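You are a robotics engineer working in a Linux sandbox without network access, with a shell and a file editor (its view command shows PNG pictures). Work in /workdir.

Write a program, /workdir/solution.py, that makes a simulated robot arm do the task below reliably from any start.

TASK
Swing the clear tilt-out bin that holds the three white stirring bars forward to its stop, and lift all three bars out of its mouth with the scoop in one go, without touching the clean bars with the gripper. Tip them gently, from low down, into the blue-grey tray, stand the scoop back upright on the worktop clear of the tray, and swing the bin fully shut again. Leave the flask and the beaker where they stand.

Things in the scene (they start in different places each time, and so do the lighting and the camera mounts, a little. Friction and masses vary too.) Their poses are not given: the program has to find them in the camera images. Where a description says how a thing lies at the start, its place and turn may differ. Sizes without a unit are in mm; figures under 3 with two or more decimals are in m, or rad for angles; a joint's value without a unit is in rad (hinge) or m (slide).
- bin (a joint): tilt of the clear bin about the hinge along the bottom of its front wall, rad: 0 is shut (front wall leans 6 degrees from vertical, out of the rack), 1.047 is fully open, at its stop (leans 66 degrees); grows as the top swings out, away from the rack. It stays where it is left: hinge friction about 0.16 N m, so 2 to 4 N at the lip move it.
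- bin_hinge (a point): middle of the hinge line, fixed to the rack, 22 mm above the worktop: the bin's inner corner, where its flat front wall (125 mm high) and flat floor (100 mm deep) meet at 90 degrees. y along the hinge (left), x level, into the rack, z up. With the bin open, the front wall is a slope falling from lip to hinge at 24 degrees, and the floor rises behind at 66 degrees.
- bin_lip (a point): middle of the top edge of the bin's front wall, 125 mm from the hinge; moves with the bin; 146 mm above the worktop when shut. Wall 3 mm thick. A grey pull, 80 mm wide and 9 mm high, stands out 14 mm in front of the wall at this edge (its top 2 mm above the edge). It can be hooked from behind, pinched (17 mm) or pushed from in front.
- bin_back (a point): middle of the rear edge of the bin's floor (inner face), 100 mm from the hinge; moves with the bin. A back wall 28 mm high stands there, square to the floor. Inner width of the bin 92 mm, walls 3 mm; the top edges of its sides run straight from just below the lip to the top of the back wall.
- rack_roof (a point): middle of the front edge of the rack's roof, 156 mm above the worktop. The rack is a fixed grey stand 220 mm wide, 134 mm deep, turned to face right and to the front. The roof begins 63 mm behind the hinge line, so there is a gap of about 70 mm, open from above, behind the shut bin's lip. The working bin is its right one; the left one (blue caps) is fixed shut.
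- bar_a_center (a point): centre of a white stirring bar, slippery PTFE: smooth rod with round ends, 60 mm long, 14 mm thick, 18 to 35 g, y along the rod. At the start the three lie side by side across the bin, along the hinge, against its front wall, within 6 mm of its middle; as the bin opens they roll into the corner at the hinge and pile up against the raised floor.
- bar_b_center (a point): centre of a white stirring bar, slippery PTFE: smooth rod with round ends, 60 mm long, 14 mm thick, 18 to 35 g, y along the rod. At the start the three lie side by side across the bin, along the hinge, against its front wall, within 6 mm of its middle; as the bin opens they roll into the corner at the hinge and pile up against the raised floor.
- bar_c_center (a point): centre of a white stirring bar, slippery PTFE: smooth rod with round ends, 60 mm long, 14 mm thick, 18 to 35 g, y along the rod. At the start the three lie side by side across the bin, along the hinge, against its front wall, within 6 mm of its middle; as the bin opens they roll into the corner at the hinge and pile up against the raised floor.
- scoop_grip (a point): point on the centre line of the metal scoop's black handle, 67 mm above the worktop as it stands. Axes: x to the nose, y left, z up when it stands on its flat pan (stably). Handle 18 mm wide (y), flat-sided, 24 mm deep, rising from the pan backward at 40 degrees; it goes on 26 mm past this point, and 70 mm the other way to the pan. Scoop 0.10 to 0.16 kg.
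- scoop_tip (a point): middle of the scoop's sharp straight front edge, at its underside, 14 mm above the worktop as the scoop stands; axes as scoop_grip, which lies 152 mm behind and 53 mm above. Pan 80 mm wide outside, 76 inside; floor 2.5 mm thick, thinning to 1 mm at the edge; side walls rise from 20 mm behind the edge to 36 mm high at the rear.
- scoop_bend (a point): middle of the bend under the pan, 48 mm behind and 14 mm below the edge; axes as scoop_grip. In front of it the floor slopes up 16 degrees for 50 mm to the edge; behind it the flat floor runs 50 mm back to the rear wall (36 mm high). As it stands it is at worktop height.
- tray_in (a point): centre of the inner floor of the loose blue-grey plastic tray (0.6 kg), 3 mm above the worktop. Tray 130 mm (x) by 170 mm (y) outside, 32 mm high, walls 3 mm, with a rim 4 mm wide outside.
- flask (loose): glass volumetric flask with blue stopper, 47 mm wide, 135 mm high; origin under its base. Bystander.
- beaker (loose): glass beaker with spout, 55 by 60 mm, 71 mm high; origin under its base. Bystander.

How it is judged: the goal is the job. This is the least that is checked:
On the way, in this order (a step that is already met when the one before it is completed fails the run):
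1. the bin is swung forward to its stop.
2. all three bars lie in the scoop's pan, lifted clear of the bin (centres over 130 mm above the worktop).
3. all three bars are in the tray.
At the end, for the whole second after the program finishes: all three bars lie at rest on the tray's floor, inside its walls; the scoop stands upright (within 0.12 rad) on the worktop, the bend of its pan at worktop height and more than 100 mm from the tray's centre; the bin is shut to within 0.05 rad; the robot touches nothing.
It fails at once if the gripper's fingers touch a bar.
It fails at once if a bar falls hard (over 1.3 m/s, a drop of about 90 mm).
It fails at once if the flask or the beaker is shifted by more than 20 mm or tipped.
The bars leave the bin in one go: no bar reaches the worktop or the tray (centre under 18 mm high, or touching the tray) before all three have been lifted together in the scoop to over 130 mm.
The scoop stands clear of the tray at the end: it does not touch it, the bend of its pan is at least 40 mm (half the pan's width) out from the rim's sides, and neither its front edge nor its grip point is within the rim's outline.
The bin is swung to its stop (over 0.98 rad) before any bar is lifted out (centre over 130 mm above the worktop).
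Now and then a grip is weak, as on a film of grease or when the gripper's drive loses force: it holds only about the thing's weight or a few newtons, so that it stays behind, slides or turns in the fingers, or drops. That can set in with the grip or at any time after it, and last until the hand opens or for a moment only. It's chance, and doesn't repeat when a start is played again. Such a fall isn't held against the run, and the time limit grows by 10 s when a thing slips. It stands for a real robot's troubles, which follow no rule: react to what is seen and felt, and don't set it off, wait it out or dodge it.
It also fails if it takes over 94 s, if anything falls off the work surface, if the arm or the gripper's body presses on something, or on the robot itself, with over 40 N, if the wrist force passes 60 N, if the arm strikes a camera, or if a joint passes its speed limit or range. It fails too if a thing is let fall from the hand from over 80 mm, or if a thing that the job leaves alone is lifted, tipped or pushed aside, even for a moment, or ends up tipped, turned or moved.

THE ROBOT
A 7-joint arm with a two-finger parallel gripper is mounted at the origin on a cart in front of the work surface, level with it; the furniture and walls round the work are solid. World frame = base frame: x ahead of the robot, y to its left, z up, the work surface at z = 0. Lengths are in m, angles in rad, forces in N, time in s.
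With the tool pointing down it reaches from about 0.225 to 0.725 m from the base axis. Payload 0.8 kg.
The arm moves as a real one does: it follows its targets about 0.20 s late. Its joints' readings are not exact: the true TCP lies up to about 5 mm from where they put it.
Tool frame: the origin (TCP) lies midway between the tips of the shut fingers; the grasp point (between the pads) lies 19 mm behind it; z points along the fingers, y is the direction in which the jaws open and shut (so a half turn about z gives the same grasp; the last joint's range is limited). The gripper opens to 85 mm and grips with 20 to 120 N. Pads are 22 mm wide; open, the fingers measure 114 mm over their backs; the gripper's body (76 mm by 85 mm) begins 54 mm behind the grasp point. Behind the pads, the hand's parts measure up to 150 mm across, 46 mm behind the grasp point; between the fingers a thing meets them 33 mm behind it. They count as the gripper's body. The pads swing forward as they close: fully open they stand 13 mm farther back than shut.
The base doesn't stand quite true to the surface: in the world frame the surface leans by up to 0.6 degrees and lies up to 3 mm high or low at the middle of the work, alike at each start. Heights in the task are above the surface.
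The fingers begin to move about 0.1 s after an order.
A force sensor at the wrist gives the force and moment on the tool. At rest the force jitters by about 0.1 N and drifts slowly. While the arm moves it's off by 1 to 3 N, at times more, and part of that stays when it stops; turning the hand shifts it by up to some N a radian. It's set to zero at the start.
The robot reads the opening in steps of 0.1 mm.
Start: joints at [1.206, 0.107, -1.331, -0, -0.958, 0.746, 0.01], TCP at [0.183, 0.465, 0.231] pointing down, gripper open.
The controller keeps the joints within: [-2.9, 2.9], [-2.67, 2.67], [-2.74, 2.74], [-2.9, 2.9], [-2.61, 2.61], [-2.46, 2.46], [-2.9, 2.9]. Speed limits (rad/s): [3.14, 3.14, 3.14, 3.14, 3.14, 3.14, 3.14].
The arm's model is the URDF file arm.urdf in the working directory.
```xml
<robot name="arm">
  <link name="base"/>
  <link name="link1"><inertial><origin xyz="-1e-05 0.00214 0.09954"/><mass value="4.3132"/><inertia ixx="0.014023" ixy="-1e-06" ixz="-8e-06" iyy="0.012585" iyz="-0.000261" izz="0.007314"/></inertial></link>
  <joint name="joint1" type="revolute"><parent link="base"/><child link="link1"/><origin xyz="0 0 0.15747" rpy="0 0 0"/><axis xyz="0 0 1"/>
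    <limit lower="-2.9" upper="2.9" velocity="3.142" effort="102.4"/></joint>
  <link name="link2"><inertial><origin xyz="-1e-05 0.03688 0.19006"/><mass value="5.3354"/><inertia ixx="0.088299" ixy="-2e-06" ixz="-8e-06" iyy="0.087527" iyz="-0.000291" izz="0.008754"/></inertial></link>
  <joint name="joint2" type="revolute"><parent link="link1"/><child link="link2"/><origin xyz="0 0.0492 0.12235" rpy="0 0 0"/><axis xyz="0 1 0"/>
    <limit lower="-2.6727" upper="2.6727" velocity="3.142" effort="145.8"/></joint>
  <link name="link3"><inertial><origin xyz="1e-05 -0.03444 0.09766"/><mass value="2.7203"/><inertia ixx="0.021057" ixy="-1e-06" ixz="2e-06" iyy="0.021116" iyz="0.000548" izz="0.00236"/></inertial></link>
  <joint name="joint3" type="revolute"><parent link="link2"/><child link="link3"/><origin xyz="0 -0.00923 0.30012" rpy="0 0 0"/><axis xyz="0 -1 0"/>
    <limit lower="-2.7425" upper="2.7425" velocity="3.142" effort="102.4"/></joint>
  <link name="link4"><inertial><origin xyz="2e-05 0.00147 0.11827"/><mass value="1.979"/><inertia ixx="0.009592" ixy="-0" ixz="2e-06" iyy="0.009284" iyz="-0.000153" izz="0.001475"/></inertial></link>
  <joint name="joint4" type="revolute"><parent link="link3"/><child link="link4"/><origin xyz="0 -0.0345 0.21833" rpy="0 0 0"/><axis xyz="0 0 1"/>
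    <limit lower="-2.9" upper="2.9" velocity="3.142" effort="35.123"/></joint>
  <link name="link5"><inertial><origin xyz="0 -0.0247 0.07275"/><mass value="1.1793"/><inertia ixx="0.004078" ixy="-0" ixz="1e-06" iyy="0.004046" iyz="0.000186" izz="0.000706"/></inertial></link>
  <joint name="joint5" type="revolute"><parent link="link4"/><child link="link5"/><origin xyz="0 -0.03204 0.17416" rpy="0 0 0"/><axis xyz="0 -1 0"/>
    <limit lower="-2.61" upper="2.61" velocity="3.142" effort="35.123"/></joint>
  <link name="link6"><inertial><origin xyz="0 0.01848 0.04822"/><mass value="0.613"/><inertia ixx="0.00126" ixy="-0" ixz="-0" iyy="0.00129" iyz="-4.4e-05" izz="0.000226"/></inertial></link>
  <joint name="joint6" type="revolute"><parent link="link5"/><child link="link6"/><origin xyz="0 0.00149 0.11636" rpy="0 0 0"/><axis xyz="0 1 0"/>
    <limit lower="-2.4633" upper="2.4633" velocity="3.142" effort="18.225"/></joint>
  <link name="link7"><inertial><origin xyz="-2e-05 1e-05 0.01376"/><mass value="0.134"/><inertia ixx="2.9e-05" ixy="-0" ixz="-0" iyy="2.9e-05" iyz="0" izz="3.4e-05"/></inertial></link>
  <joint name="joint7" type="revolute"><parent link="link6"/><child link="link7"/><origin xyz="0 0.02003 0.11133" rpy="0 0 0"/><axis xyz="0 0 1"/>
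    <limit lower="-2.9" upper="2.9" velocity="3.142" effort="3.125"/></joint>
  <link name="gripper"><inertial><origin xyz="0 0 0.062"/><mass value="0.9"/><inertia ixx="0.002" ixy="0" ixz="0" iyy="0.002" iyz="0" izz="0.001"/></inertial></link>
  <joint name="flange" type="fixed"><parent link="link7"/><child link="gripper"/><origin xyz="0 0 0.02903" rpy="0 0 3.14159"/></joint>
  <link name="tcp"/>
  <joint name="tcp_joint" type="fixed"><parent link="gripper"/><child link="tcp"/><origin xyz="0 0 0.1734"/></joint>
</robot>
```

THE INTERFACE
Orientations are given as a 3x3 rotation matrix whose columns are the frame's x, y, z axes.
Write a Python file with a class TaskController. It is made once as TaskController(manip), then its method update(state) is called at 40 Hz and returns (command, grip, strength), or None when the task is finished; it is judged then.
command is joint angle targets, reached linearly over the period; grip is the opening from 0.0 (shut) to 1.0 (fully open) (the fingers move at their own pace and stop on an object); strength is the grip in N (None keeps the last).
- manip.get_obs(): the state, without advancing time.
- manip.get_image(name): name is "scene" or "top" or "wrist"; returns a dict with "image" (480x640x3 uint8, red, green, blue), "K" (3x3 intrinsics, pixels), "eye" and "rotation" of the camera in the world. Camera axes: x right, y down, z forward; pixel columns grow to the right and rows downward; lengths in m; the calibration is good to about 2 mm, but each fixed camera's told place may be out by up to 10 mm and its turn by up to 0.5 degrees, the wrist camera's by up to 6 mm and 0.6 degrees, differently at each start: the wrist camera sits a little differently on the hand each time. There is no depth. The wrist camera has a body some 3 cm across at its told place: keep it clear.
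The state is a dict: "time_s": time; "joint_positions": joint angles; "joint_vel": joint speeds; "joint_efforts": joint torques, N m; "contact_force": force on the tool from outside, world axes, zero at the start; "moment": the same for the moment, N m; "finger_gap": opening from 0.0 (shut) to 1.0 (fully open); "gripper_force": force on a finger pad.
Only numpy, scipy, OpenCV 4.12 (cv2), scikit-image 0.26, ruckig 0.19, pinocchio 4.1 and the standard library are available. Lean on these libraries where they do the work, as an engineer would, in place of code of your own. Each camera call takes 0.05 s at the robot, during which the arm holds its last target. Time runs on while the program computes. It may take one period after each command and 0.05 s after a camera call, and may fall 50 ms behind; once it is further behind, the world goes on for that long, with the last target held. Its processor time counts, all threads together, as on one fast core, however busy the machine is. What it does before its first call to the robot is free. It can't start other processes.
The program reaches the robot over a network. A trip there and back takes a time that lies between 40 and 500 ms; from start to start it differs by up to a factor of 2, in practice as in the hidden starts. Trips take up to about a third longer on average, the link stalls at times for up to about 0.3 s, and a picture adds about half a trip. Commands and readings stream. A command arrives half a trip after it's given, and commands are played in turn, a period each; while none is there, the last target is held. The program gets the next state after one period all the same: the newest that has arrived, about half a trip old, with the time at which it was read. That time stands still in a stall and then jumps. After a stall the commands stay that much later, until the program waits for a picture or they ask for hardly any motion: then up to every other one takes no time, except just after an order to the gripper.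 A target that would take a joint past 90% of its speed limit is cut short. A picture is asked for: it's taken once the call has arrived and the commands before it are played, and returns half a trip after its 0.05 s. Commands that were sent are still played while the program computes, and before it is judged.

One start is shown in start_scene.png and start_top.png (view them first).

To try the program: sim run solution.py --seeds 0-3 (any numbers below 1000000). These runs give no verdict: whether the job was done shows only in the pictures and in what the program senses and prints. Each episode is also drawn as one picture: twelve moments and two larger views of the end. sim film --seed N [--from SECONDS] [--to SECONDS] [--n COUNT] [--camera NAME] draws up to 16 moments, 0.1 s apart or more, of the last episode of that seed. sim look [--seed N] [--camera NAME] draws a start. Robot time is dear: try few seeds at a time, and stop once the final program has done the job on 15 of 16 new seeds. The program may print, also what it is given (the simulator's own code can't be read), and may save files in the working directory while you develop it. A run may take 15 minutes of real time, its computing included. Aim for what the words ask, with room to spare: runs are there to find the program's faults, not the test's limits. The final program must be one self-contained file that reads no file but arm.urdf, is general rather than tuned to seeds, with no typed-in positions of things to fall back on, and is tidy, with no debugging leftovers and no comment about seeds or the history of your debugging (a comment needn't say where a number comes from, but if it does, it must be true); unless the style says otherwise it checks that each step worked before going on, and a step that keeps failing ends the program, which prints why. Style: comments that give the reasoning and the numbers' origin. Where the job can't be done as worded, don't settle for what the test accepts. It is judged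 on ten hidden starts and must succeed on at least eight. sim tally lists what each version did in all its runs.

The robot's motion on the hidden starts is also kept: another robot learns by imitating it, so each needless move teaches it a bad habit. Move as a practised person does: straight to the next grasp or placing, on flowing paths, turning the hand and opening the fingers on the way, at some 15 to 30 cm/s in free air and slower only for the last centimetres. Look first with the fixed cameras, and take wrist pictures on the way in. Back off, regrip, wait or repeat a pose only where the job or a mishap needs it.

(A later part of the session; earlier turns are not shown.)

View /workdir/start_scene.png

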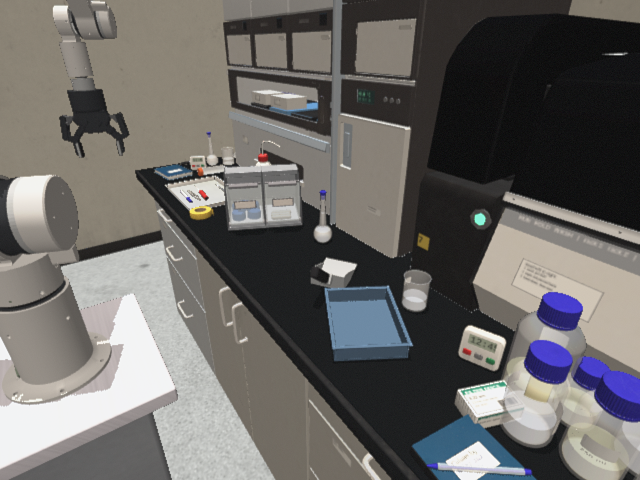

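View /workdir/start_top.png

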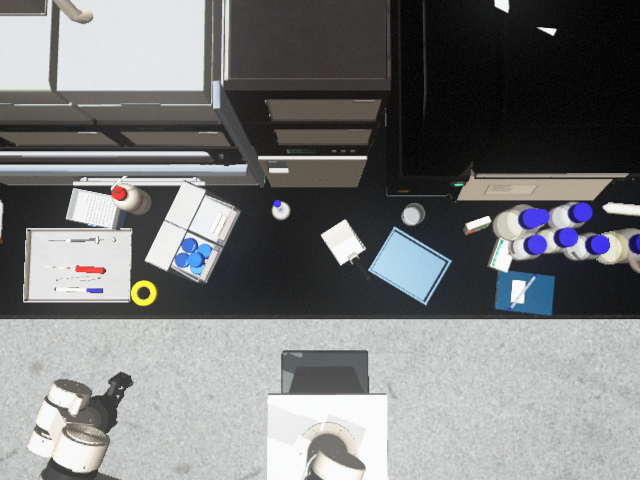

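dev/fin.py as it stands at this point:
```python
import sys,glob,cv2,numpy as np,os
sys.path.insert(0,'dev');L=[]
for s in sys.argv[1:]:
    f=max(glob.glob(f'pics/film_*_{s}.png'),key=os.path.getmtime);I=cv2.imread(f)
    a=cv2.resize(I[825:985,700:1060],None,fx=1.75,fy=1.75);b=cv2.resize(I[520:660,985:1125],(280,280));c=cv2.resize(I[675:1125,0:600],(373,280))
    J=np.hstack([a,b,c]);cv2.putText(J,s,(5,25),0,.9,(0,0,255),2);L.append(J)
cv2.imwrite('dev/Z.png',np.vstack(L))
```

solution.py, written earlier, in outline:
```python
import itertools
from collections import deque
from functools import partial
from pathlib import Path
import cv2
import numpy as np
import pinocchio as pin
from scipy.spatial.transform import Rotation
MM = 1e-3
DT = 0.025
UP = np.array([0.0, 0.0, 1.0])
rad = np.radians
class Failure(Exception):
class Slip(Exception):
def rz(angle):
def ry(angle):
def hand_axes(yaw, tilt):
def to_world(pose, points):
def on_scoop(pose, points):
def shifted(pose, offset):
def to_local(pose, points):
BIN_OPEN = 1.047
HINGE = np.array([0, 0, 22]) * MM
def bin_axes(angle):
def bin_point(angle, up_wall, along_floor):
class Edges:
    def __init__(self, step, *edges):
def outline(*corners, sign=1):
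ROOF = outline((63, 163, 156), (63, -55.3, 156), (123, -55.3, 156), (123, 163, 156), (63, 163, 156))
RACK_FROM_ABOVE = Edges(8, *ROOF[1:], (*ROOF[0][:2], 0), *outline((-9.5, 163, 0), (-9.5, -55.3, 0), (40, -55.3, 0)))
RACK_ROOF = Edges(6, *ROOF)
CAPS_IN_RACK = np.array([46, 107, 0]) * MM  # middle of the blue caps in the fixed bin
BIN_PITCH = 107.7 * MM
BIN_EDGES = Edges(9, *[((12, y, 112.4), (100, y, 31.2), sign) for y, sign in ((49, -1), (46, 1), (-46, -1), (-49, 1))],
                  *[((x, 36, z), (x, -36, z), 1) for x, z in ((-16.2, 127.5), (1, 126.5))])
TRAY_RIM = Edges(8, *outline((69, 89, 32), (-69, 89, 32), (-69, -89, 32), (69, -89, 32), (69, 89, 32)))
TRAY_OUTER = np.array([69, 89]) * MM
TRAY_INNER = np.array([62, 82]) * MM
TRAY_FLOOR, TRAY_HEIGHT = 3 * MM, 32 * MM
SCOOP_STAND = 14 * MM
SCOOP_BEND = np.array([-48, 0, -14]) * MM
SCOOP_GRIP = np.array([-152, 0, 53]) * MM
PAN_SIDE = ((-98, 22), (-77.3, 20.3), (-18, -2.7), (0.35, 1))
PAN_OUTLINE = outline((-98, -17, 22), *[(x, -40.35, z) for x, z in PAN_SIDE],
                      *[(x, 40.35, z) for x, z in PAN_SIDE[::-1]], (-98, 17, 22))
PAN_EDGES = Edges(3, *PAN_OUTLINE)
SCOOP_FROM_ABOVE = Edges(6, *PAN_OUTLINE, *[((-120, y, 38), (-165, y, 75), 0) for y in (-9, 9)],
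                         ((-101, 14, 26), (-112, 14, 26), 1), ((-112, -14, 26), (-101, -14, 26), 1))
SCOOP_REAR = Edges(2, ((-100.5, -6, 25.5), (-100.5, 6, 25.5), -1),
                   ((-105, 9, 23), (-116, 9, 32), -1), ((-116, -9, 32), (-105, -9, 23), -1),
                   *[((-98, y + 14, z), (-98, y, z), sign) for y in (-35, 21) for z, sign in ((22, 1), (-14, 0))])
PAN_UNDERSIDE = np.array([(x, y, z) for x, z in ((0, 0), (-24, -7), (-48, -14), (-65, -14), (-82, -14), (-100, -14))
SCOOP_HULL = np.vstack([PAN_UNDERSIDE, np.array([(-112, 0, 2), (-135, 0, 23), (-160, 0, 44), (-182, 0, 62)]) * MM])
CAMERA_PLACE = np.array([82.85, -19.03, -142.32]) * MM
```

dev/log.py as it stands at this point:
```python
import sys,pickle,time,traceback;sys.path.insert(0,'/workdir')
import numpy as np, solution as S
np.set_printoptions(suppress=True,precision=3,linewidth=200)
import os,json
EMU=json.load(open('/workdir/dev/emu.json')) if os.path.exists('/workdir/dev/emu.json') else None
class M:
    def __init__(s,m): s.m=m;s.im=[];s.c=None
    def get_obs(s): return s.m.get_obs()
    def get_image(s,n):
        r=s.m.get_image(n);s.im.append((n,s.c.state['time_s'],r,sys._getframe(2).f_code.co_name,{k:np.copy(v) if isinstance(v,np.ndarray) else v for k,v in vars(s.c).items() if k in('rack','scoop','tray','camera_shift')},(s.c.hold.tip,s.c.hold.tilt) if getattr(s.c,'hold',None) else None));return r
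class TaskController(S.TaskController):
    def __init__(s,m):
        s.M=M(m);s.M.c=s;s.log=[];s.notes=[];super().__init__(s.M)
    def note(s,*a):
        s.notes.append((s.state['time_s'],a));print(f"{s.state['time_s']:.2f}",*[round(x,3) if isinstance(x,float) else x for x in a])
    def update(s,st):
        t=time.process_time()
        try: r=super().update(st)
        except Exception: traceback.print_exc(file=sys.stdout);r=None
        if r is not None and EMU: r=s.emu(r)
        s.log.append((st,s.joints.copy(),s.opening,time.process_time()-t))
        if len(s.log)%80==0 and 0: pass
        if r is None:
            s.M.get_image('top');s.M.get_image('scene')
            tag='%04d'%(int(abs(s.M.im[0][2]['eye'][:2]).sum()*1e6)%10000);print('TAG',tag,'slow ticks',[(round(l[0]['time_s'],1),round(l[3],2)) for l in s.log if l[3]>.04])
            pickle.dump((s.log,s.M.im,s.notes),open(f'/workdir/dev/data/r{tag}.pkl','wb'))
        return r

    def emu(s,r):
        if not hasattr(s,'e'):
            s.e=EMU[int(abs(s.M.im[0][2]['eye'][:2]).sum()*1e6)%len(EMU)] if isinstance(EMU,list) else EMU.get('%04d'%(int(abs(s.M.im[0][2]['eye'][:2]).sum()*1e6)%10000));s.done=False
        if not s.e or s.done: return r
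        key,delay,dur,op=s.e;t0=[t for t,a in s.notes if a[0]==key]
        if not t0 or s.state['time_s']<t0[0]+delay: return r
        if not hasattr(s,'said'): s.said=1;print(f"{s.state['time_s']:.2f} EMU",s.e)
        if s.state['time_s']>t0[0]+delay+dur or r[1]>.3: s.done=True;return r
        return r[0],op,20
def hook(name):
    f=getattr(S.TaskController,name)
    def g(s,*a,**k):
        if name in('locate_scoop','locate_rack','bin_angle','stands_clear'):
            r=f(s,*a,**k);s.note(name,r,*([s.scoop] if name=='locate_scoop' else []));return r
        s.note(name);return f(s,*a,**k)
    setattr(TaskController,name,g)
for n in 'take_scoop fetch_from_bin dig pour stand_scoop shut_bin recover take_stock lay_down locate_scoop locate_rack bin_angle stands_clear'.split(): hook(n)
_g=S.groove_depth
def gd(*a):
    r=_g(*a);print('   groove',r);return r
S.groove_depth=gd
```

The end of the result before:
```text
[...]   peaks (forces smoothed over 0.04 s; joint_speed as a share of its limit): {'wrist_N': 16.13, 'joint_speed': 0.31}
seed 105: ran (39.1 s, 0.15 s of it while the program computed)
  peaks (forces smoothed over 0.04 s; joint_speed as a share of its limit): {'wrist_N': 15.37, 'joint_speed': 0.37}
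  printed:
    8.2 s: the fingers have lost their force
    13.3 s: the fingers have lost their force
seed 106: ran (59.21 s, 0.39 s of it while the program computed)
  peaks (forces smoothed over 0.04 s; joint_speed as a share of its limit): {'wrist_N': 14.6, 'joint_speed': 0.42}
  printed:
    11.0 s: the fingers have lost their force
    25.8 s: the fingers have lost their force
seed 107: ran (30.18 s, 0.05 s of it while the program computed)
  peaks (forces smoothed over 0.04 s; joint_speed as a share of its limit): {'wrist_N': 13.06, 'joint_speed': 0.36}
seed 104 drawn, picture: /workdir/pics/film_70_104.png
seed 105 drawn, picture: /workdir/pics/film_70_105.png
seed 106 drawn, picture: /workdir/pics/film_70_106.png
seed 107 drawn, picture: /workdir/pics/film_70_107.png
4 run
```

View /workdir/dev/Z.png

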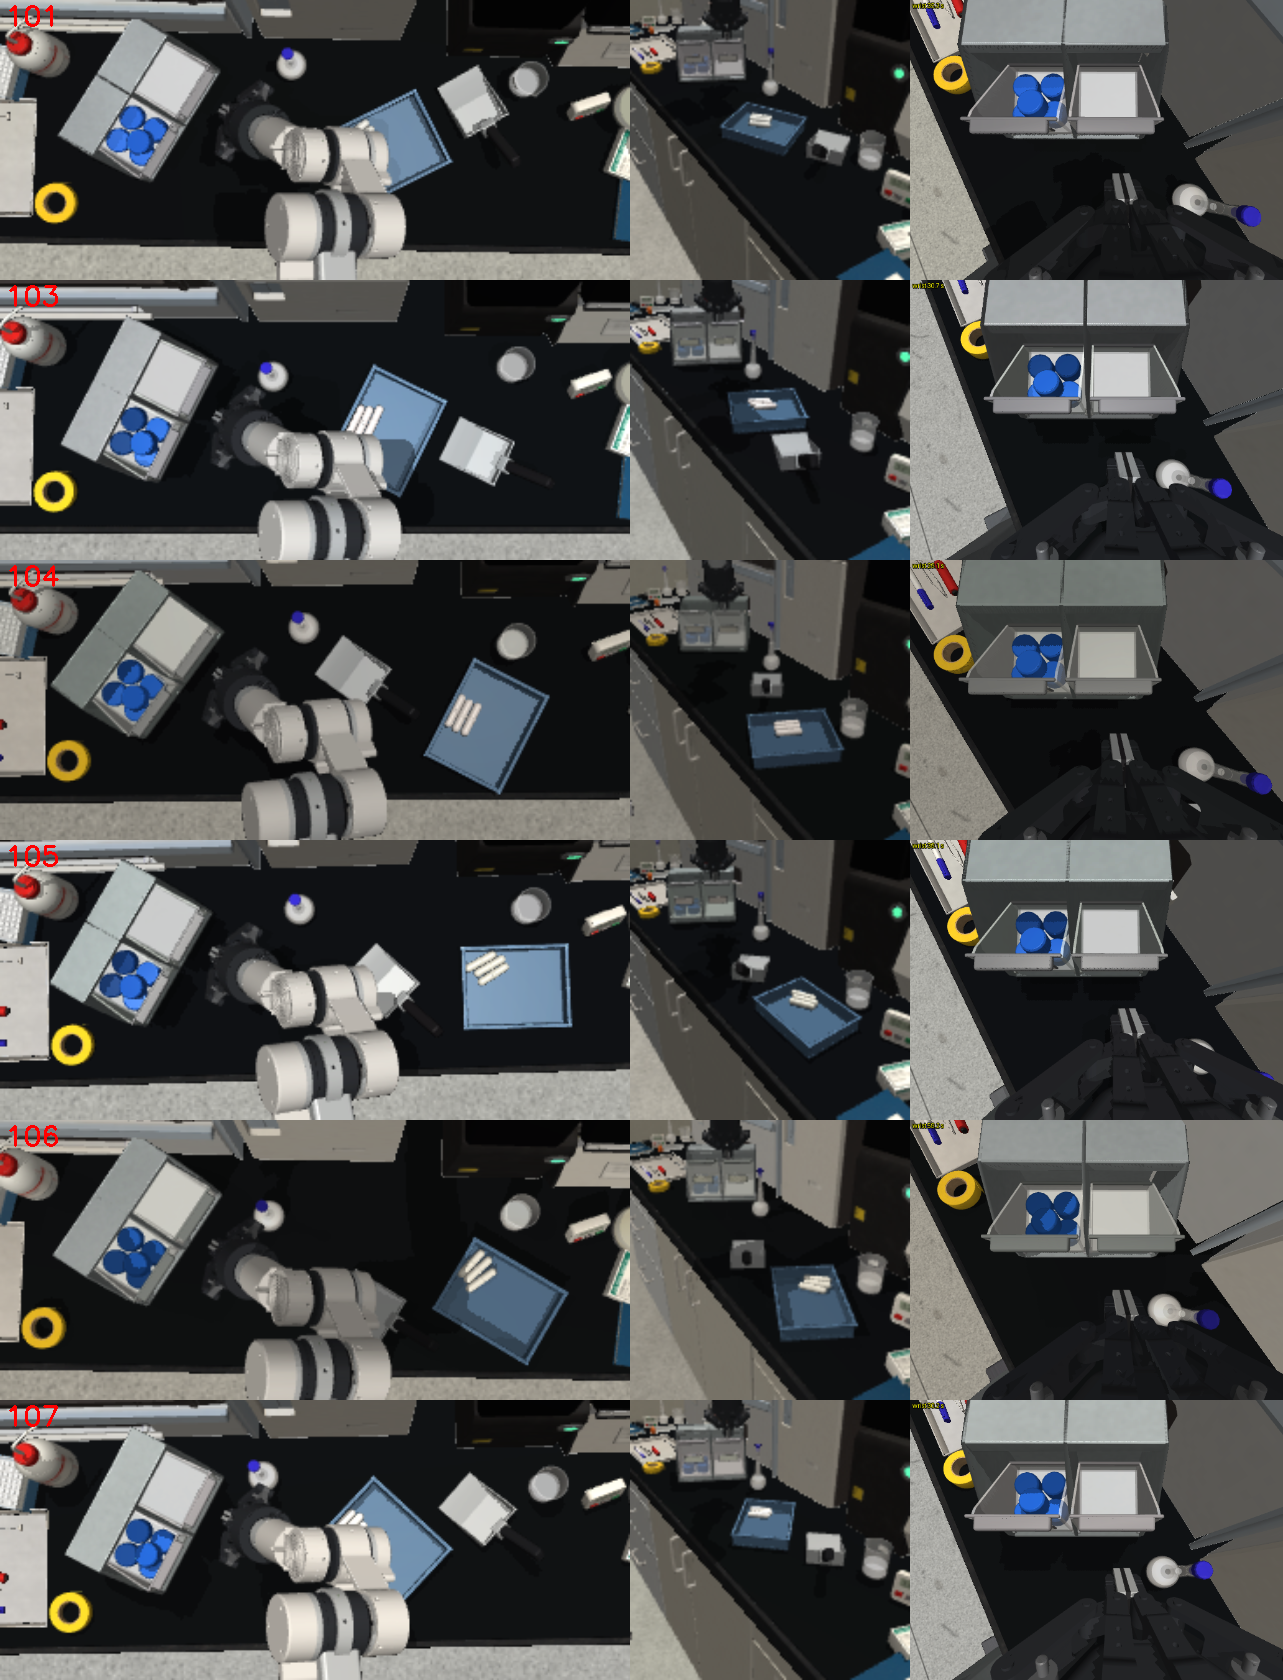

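```bash
cd /workdir && sim run dev/log.py --seeds 100,105 > dev/o1.txt; grep "seed\| s: \|TAG" dev/o1.txt | cut -c1-100; python3 - <<'E'
import pickle,re,numpy as np
for tag in re.findall(r'TAG (\d+)',open('/workdir/dev/o1.txt').read()):
    log,im,notes=pickle.load(open(f'/workdir/dev/data/r{tag}.pkl','rb'))
    F=np.array([l[0]['gripper_force'] for l in log]);T=np.array([l[0]['time_s'] for l in log]);G=np.array([l[0]['finger_gap'] for l in log]);O=np.array([l[2] for l in log])
    for i in np.flatnonzero((O[1:]==0)&(O[:-1]==.6)):
        print(tag,round(T[i],2),F[i+8:i+60].round().astype(int).tolist())
    held=(G>.15)&(G<.25)&(O==0);print('min while held after 1st 120',np.sort(F[held])[:20].round())
E
```

```text
seed 100: ran (30.95 s, 0.05 s of it while the program computed)
    TAG 4051 slow ticks [(0.0, 0.11), (21.3, 0.06)]
seed 105: ran (35.17 s, 0.13 s of it while the program computed)
    8.2 s: the fingers have lost their force
    TAG 2138 slow ticks [(0.0, 0.12), (10.2, 0.14), (25.8, 0.05)]
seed 100 drawn, picture: /workdir/pics/film_72_100.png
seed 105 drawn, picture: /workdir/pics/film_72_105.png
4051 8.67 [0, 0, 0, 0, 0, 0, 0, 0, 0, 0, 4, 117, 117, 117, 117, 117, 117, 117, 117, 117, 117, 117, 117, 117, 117, 117, 117, 117, 117, 117, 117, 117, 117, 117, 117, 117, 117, 117, 117, 117, 117, 117, 117, 117, 117, 117, 117, 117, 117, 117, 117, 117]
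4051 24.72 [0, 0, 0, 0, 0, 0, 0, 0, 0, 0, 0, 0, 0, 0, 0, 0, 0, 0, 0, 0, 0, 0, 0, 0, 0, 0, 0, 0, 0, 0, 0, 0, 0, 0, 0, 0, 0, 0, 0, 0, 0, 0, 0, 0, 0, 0, 0, 0, 0, 0, 0, 0]
min while held after 1st 120 [  0.   0.   0.   0.   0.   4. 117. 117. 117. 117. 117. 117. 117. 117.
 117. 117. 117. 117. 117. 117.]
2138 7.54 [0, 0, 0, 0, 0, 0, 0, 0, 0, 0, 117, 117, 117, 117, 117, 117, 117, 117, 117, 86, 36, 15, 7, 5, 26, 26, 26, 26, 26, 26, 26, 26, 26, 26, 26, 26, 26, 26, 26, 26, 26, 26, 26, 26, 26, 26, 26, 19, 12, 0, 0, 0]
2138 12.38 [0, 0, 0, 0, 0, 0, 0, 0, 0, 0, 0, 0, 0, 0, 0, 0, 0, 5, 117, 117, 117, 117, 117, 117, 117, 117, 117, 117, 117, 117, 117, 117, 117, 117, 117, 117, 117, 117, 117, 117, 117, 117, 117, 117, 117, 117, 117, 117, 117, 117, 117, 117]
2138 29.51 [0, 0, 0, 0, 0, 0, 0, 0, 0, 0, 0, 0, 0, 0, 0, 0, 0, 0, 0, 0, 0, 0, 0, 0, 0, 0, 0, 0, 0, 0, 0, 0, 0, 0, 0, 0, 0, 0, 0, 0, 0, 0, 0, 0, 0, 0, 0, 0, 0, 0, 0, 0]
min while held after 1st 120 [ 0.  0.  0.  0.  0.  5.  5.  7. 15. 26. 26. 26. 26. 26. 26. 26. 26. 26.
 26. 26.]
```

```bash
cd /workdir && sim run solution.py --seeds 108-113 | grep -v drawn; python3 dev/fin.py 108 109 110 111 112 113
```

View /workdir/dev/Z.png

```text
seed 108: ran (34.63 s, 0.16 s of it while the program computed)
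  peaks (forces smoothed over 0.04 s; joint_speed as a share of its limit): {'wrist_N': 16.9, 'joint_speed': 0.4}
  printed:
    8.6 s: the fingers have lost their force
seed 109: ran (30.04 s, 0.07 s of it while the program computed)
  peaks (forces smoothed over 0.04 s; joint_speed as a share of its limit): {'wrist_N': 17.54, 'joint_speed': 0.37}
seed 110: ran (30.66 s, 0.07 s of it while the program computed)
  peaks (forces smoothed over 0.04 s; joint_speed as a share of its limit): {'wrist_N': 14.09, 'joint_speed': 0.34}
seed 111: ran (28.93 s, 0.07 s of it while the program computed)
  peaks (forces smoothed over 0.04 s; joint_speed as a share of its limit): {'wrist_N': 16.26, 'joint_speed': 0.51}
seed 112: ran (29.09 s)
  peaks (forces smoothed over 0.04 s; joint_speed as a share of its limit): {'wrist_N': 16.99, 'joint_speed': 0.4}
seed 113: ran (26.71 s, 0.06 s of it while the program computed)
  peaks (forces smoothed over 0.04 s; joint_speed as a share of its limit): {'wrist_N': 18.5, 'joint_speed': 0.49}
6 run
```

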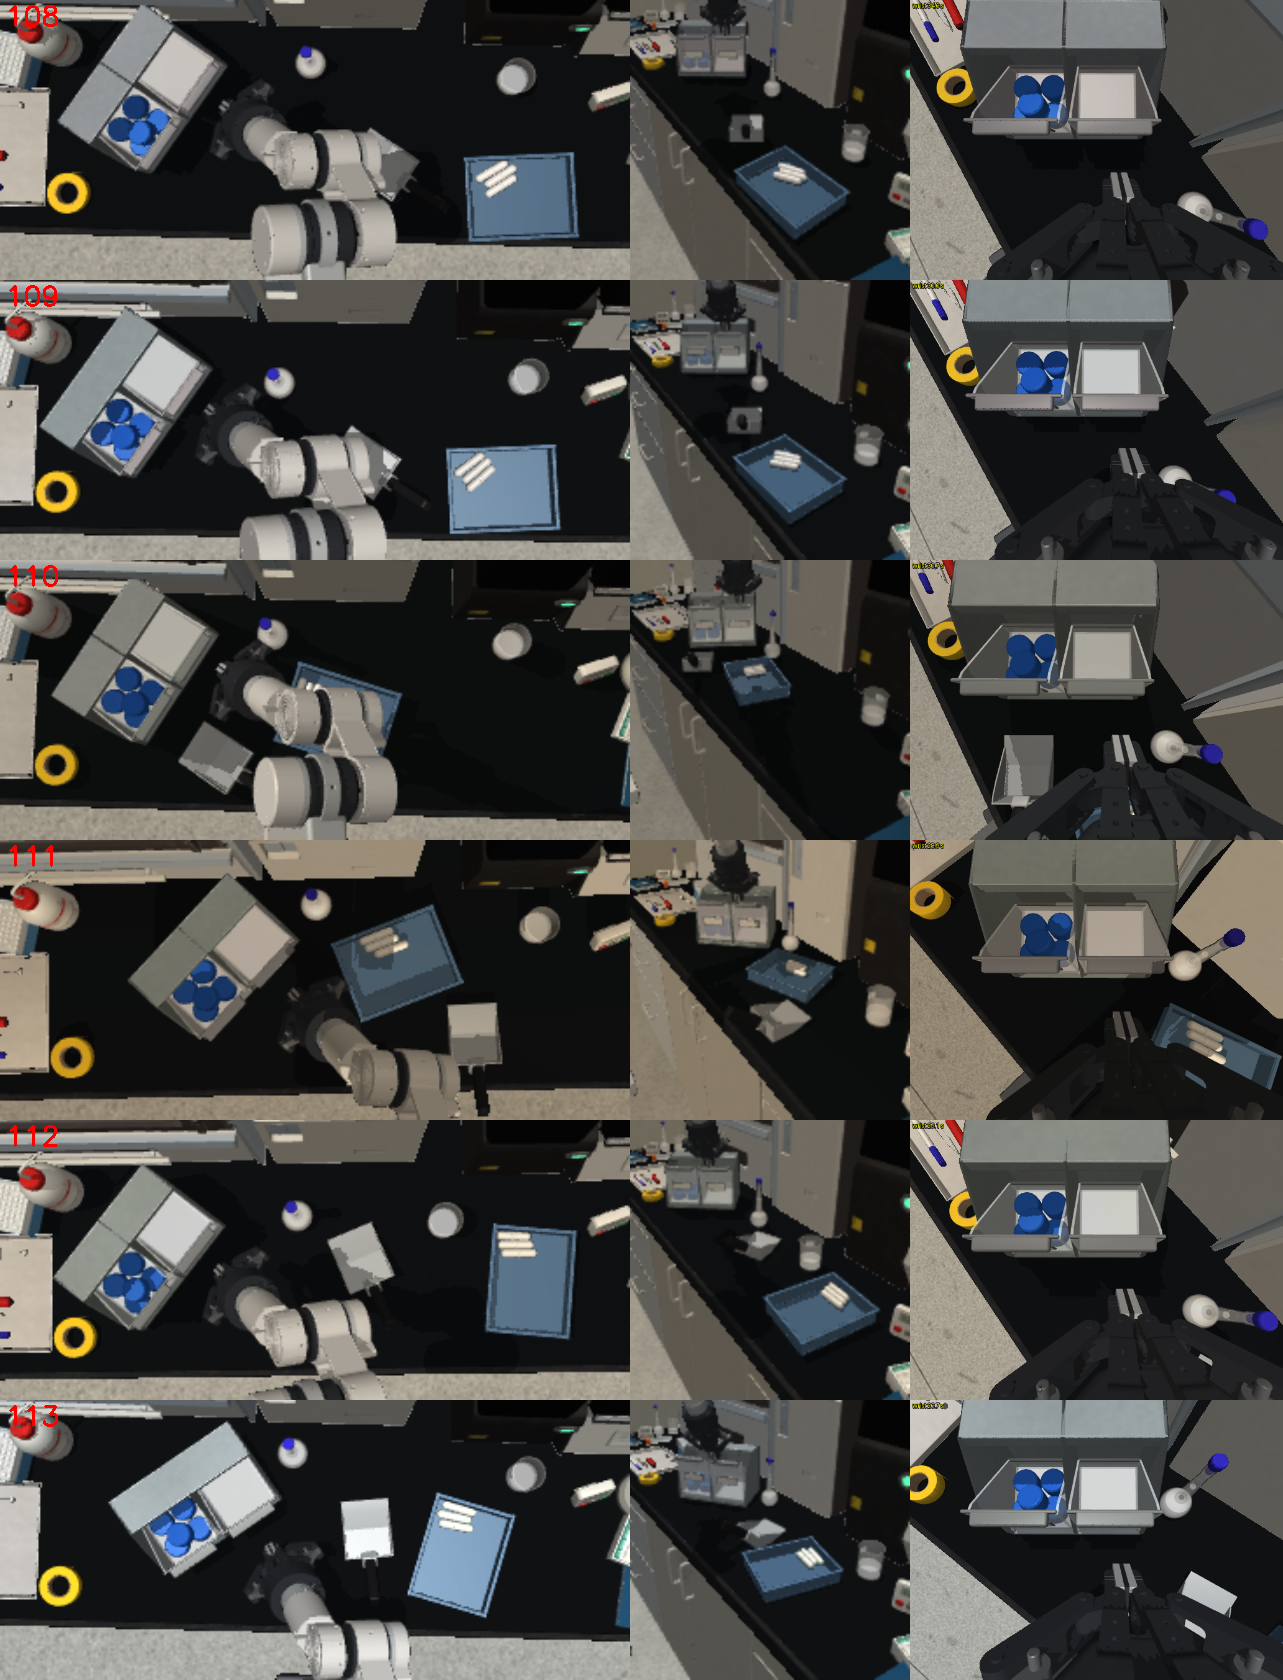

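```bash
cd /workdir && sim run solution.py --seeds 114-119 | grep -v drawn; python3 dev/fin.py 114 115 116 117 118 119; python3 - <<'E'
import sys,pickle;sys.path.insert(0,'.')
from solution import *
a=Arm()
for tag in '4051 2138 0684 4638 8975 1035 9525 2265 6689'.split():
    log,im,notes=pickle.load(open(f'dev/data/r{tag}.pkl','rb'))
    t0=[t for t,n in notes if n[0] in('pour','groove')][0];h=Hold(*[i for i in im if i[5] and i[1]<=t0+.01][-1][5]);z0=im[-1][4]['tray'][2]
    B=h.in_tool(np.array([(-88,0,-4.5),(-74,0,-4.5),(-60,0,-4.5)])*MM)
    Z=[((p+B@R.T)[:,2].min()-z0) for p,R in (a.frame(l[0]['joint_positions']) for l in log if t0-1<l[0]['time_s']<t0+2)]
    print(tag,round(max(Z)*1e3),'mm; s over 130:',(np.array(Z)>.13).sum()*.025)
E
sim tally
```

View /workdir/dev/Z.png

```text
seed 114: ran (29.15 s, 0.06 s of it while the program computed)
  peaks (forces smoothed over 0.04 s; joint_speed as a share of its limit): {'wrist_N': 13.82, 'joint_speed': 0.42}
seed 115: ran (30.32 s, 0.07 s of it while the program computed)
  peaks (forces smoothed over 0.04 s; joint_speed as a share of its limit): {'wrist_N': 13.02, 'joint_speed': 0.32}
seed 116: ran (28.77 s, 0.06 s of it while the program computed)
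  peaks (forces smoothed over 0.04 s; joint_speed as a share of its limit): {'wrist_N': 16.03, 'joint_speed': 0.46}
seed 117: ran (30.9 s, 0.34 s of it while the program computed)
  peaks (forces smoothed over 0.04 s; joint_speed as a share of its limit): {'wrist_N': 15.5, 'joint_speed': 0.3}
  printed:
    9.4 s: the fingers have lost their force
    22.0 s: the scoop has turned or slid in the fingers
    Stopped at 29.4 s: the wrist camera does not show the scoop lying right side up
seed 118: ran (29.88 s, 0.06 s of it while the program computed)
  peaks (forces smoothed over 0.04 s; joint_speed as a share of its limit): {'wrist_N': 15.47, 'joint_speed': 0.49}
seed 119: ran (29.75 s, 0.06 s of it while the program computed)
  peaks (forces smoothed over 0.04 s; joint_speed as a share of its limit): {'wrist_N': 14.67, 'joint_speed': 0.34}
6 run
4051 146 mm; s over 130: 0.47500000000000003
2138 151 mm; s over 130: 1.3
0684 154 mm; s over 130: 0.9500000000000001
4638 154 mm; s over 130: 0.8250000000000001
8975 150 mm; s over 130: 0.5750000000000001
1035 150 mm; s over 130: 0.5
9525 145 mm; s over 130: 0.5750000000000001
2265 145 mm; s over 130: 0.65
6689 146 mm; s over 130: 0.8500000000000001
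version 1, dev/cap.py: 16 runs, on seeds 0-15; peak wrist force 1 N, highest fall 0 mm, largest shift of a thing to be left alone 0 mm
version 2, dev/ex1.py: 1 runs, on seeds 0; peak wrist force 1 N, highest fall 0 mm, largest shift of a thing to be left alone 0 mm
version 3, dev/log.py: 11 runs, on seeds 0-7; peak wrist force 19 N, highest fall 23 mm, largest shift of a thing to be left alone 0 mm
version 4, dev/log.py: 8 runs, on seeds 8-15; peak wrist force 25 N, highest fall 28 mm, largest shift of a thing to be left alone 204 mm
version 5, dev/log.py: 18 runs, on seeds 9,11,15-18; peak wrist force 32 N, highest fall 19 mm, largest shift of a thing to be left alone 0 mm
version 6, dev/log.py: 10 runs, on seeds 9,15-18,100,105; peak wrist force 16 N, highest fall 55 mm, largest shift of a thing to be left alone 0 mm
version 7, solution.py: 4 runs, on seeds 100-103; peak wrist force 16 N, highest fall 20 mm, largest shift of a thing to be left alone 0 mm
version 8, solution.py as it stands: 16 runs, on seeds 104-119; peak wrist force 18 N, highest fall 21 mm, largest shift of a thing to be left alone 0 mm
```

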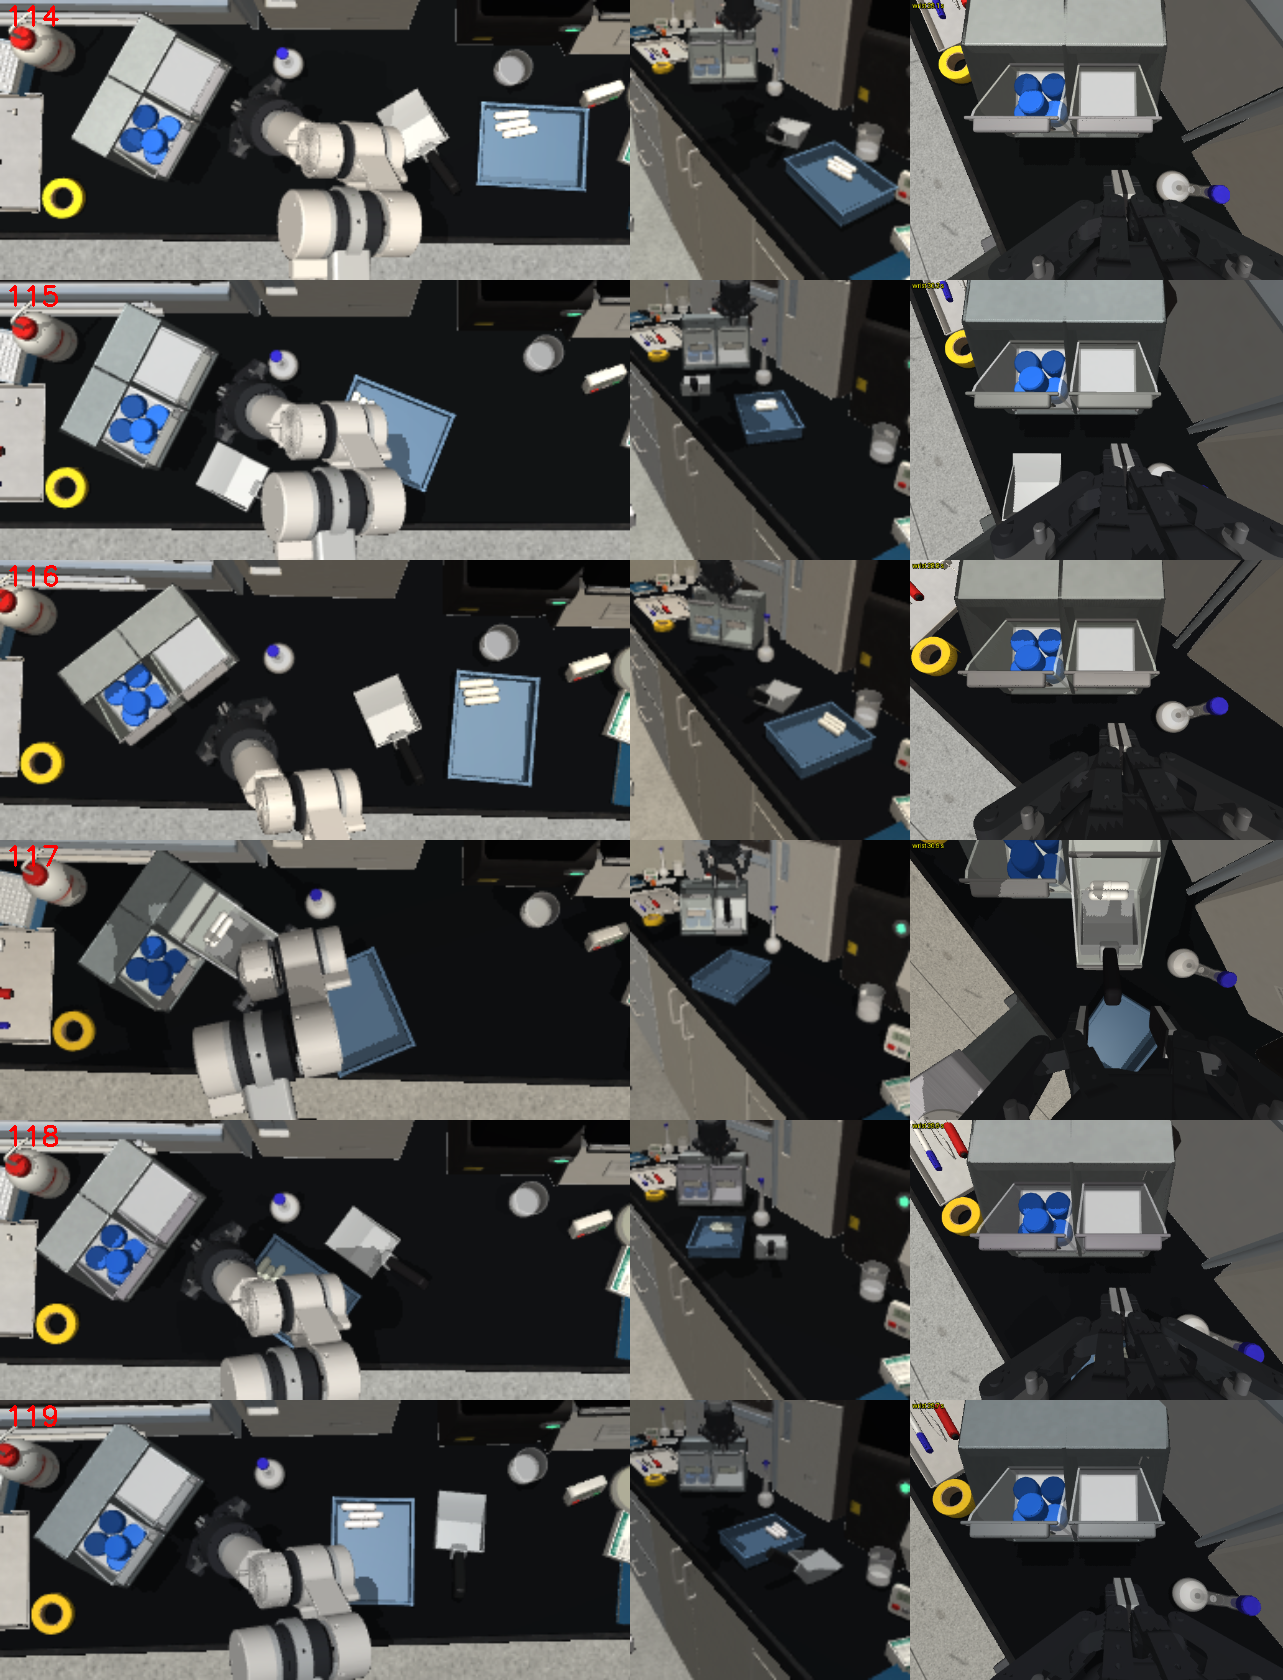

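```bash
cd /workdir && p=$(sim film --seed 117 --from 19.5 --to 23 --n 8 --camera wrist | awk '{print $2}'); cp $p dev/W.png; python3 - <<'E'
import subprocess,cv2,numpy as np
L=[]
for s,t in((107,23.5),(110,24),(115,24),(118,24)):
    p=subprocess.run(f'sim film --seed {s} --from {t-2} --to {t+2} --n 4 --camera top',shell=True,capture_output=True,text=True).stdout.split()[-1]
    L.append(cv2.imread(p));print(L[-1].shape)
h=L[0].shape[0];cv2.imwrite('dev/Z.png',np.vstack(L))
E
```

View /workdir/dev/W.png

View /workdir/dev/Z.png

```text
(900, 1200, 3)
(900, 1200, 3)
(900, 1200, 3)
(900, 1200, 3)
```

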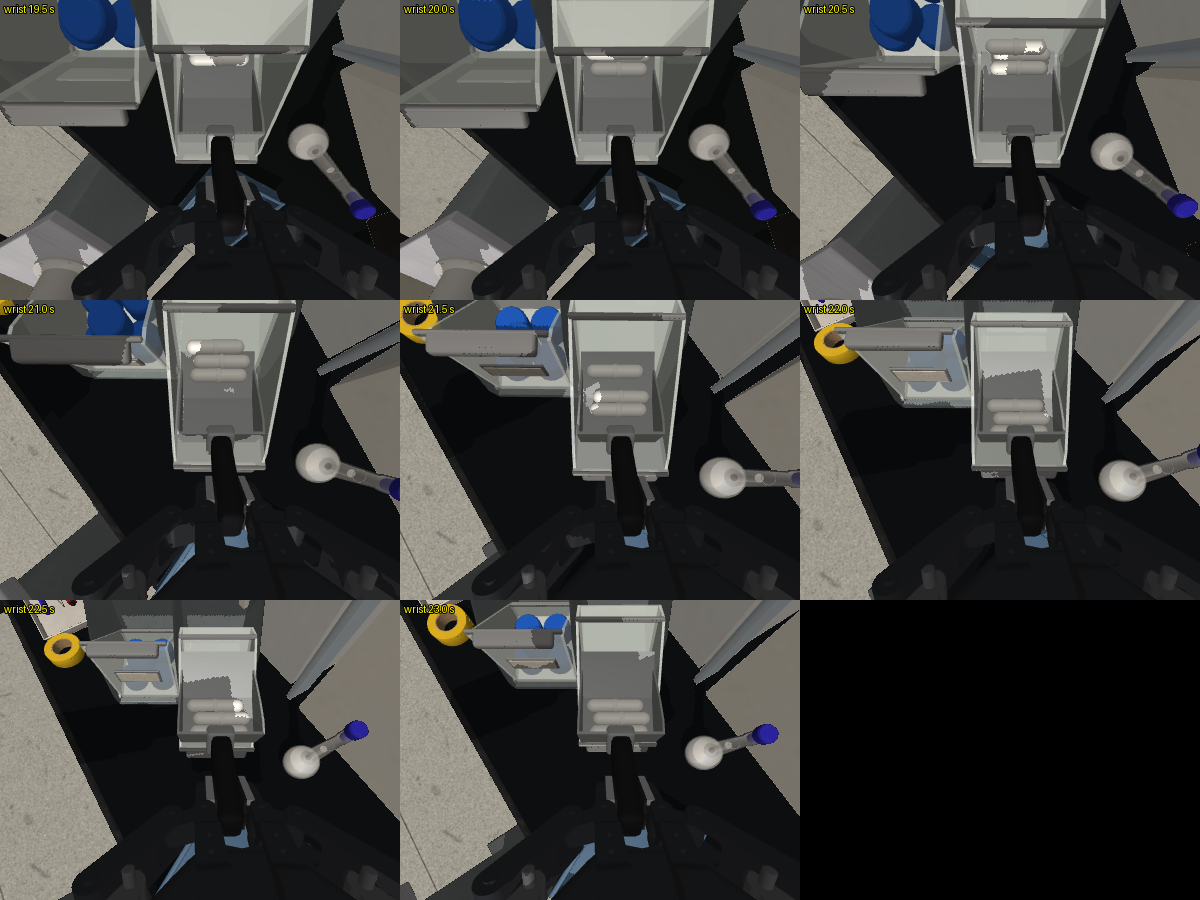

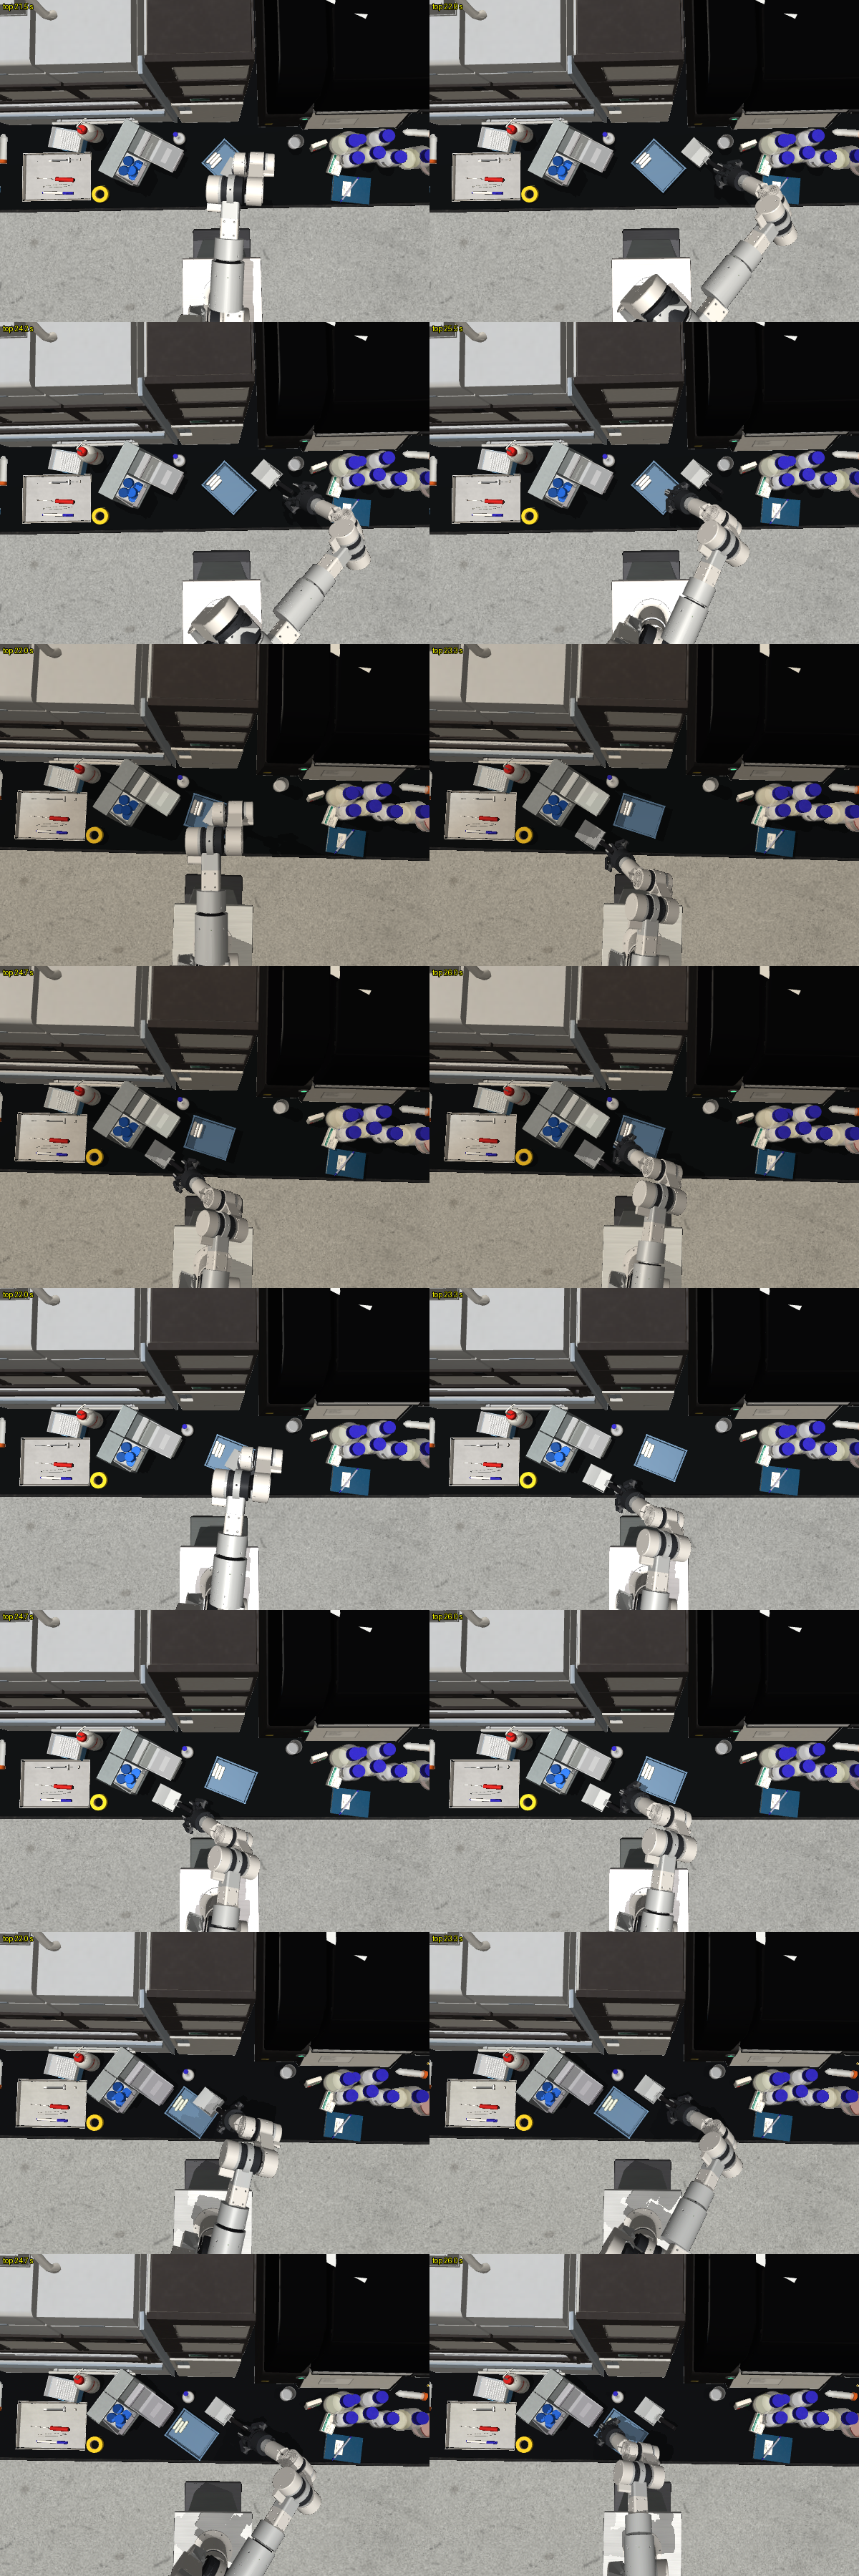

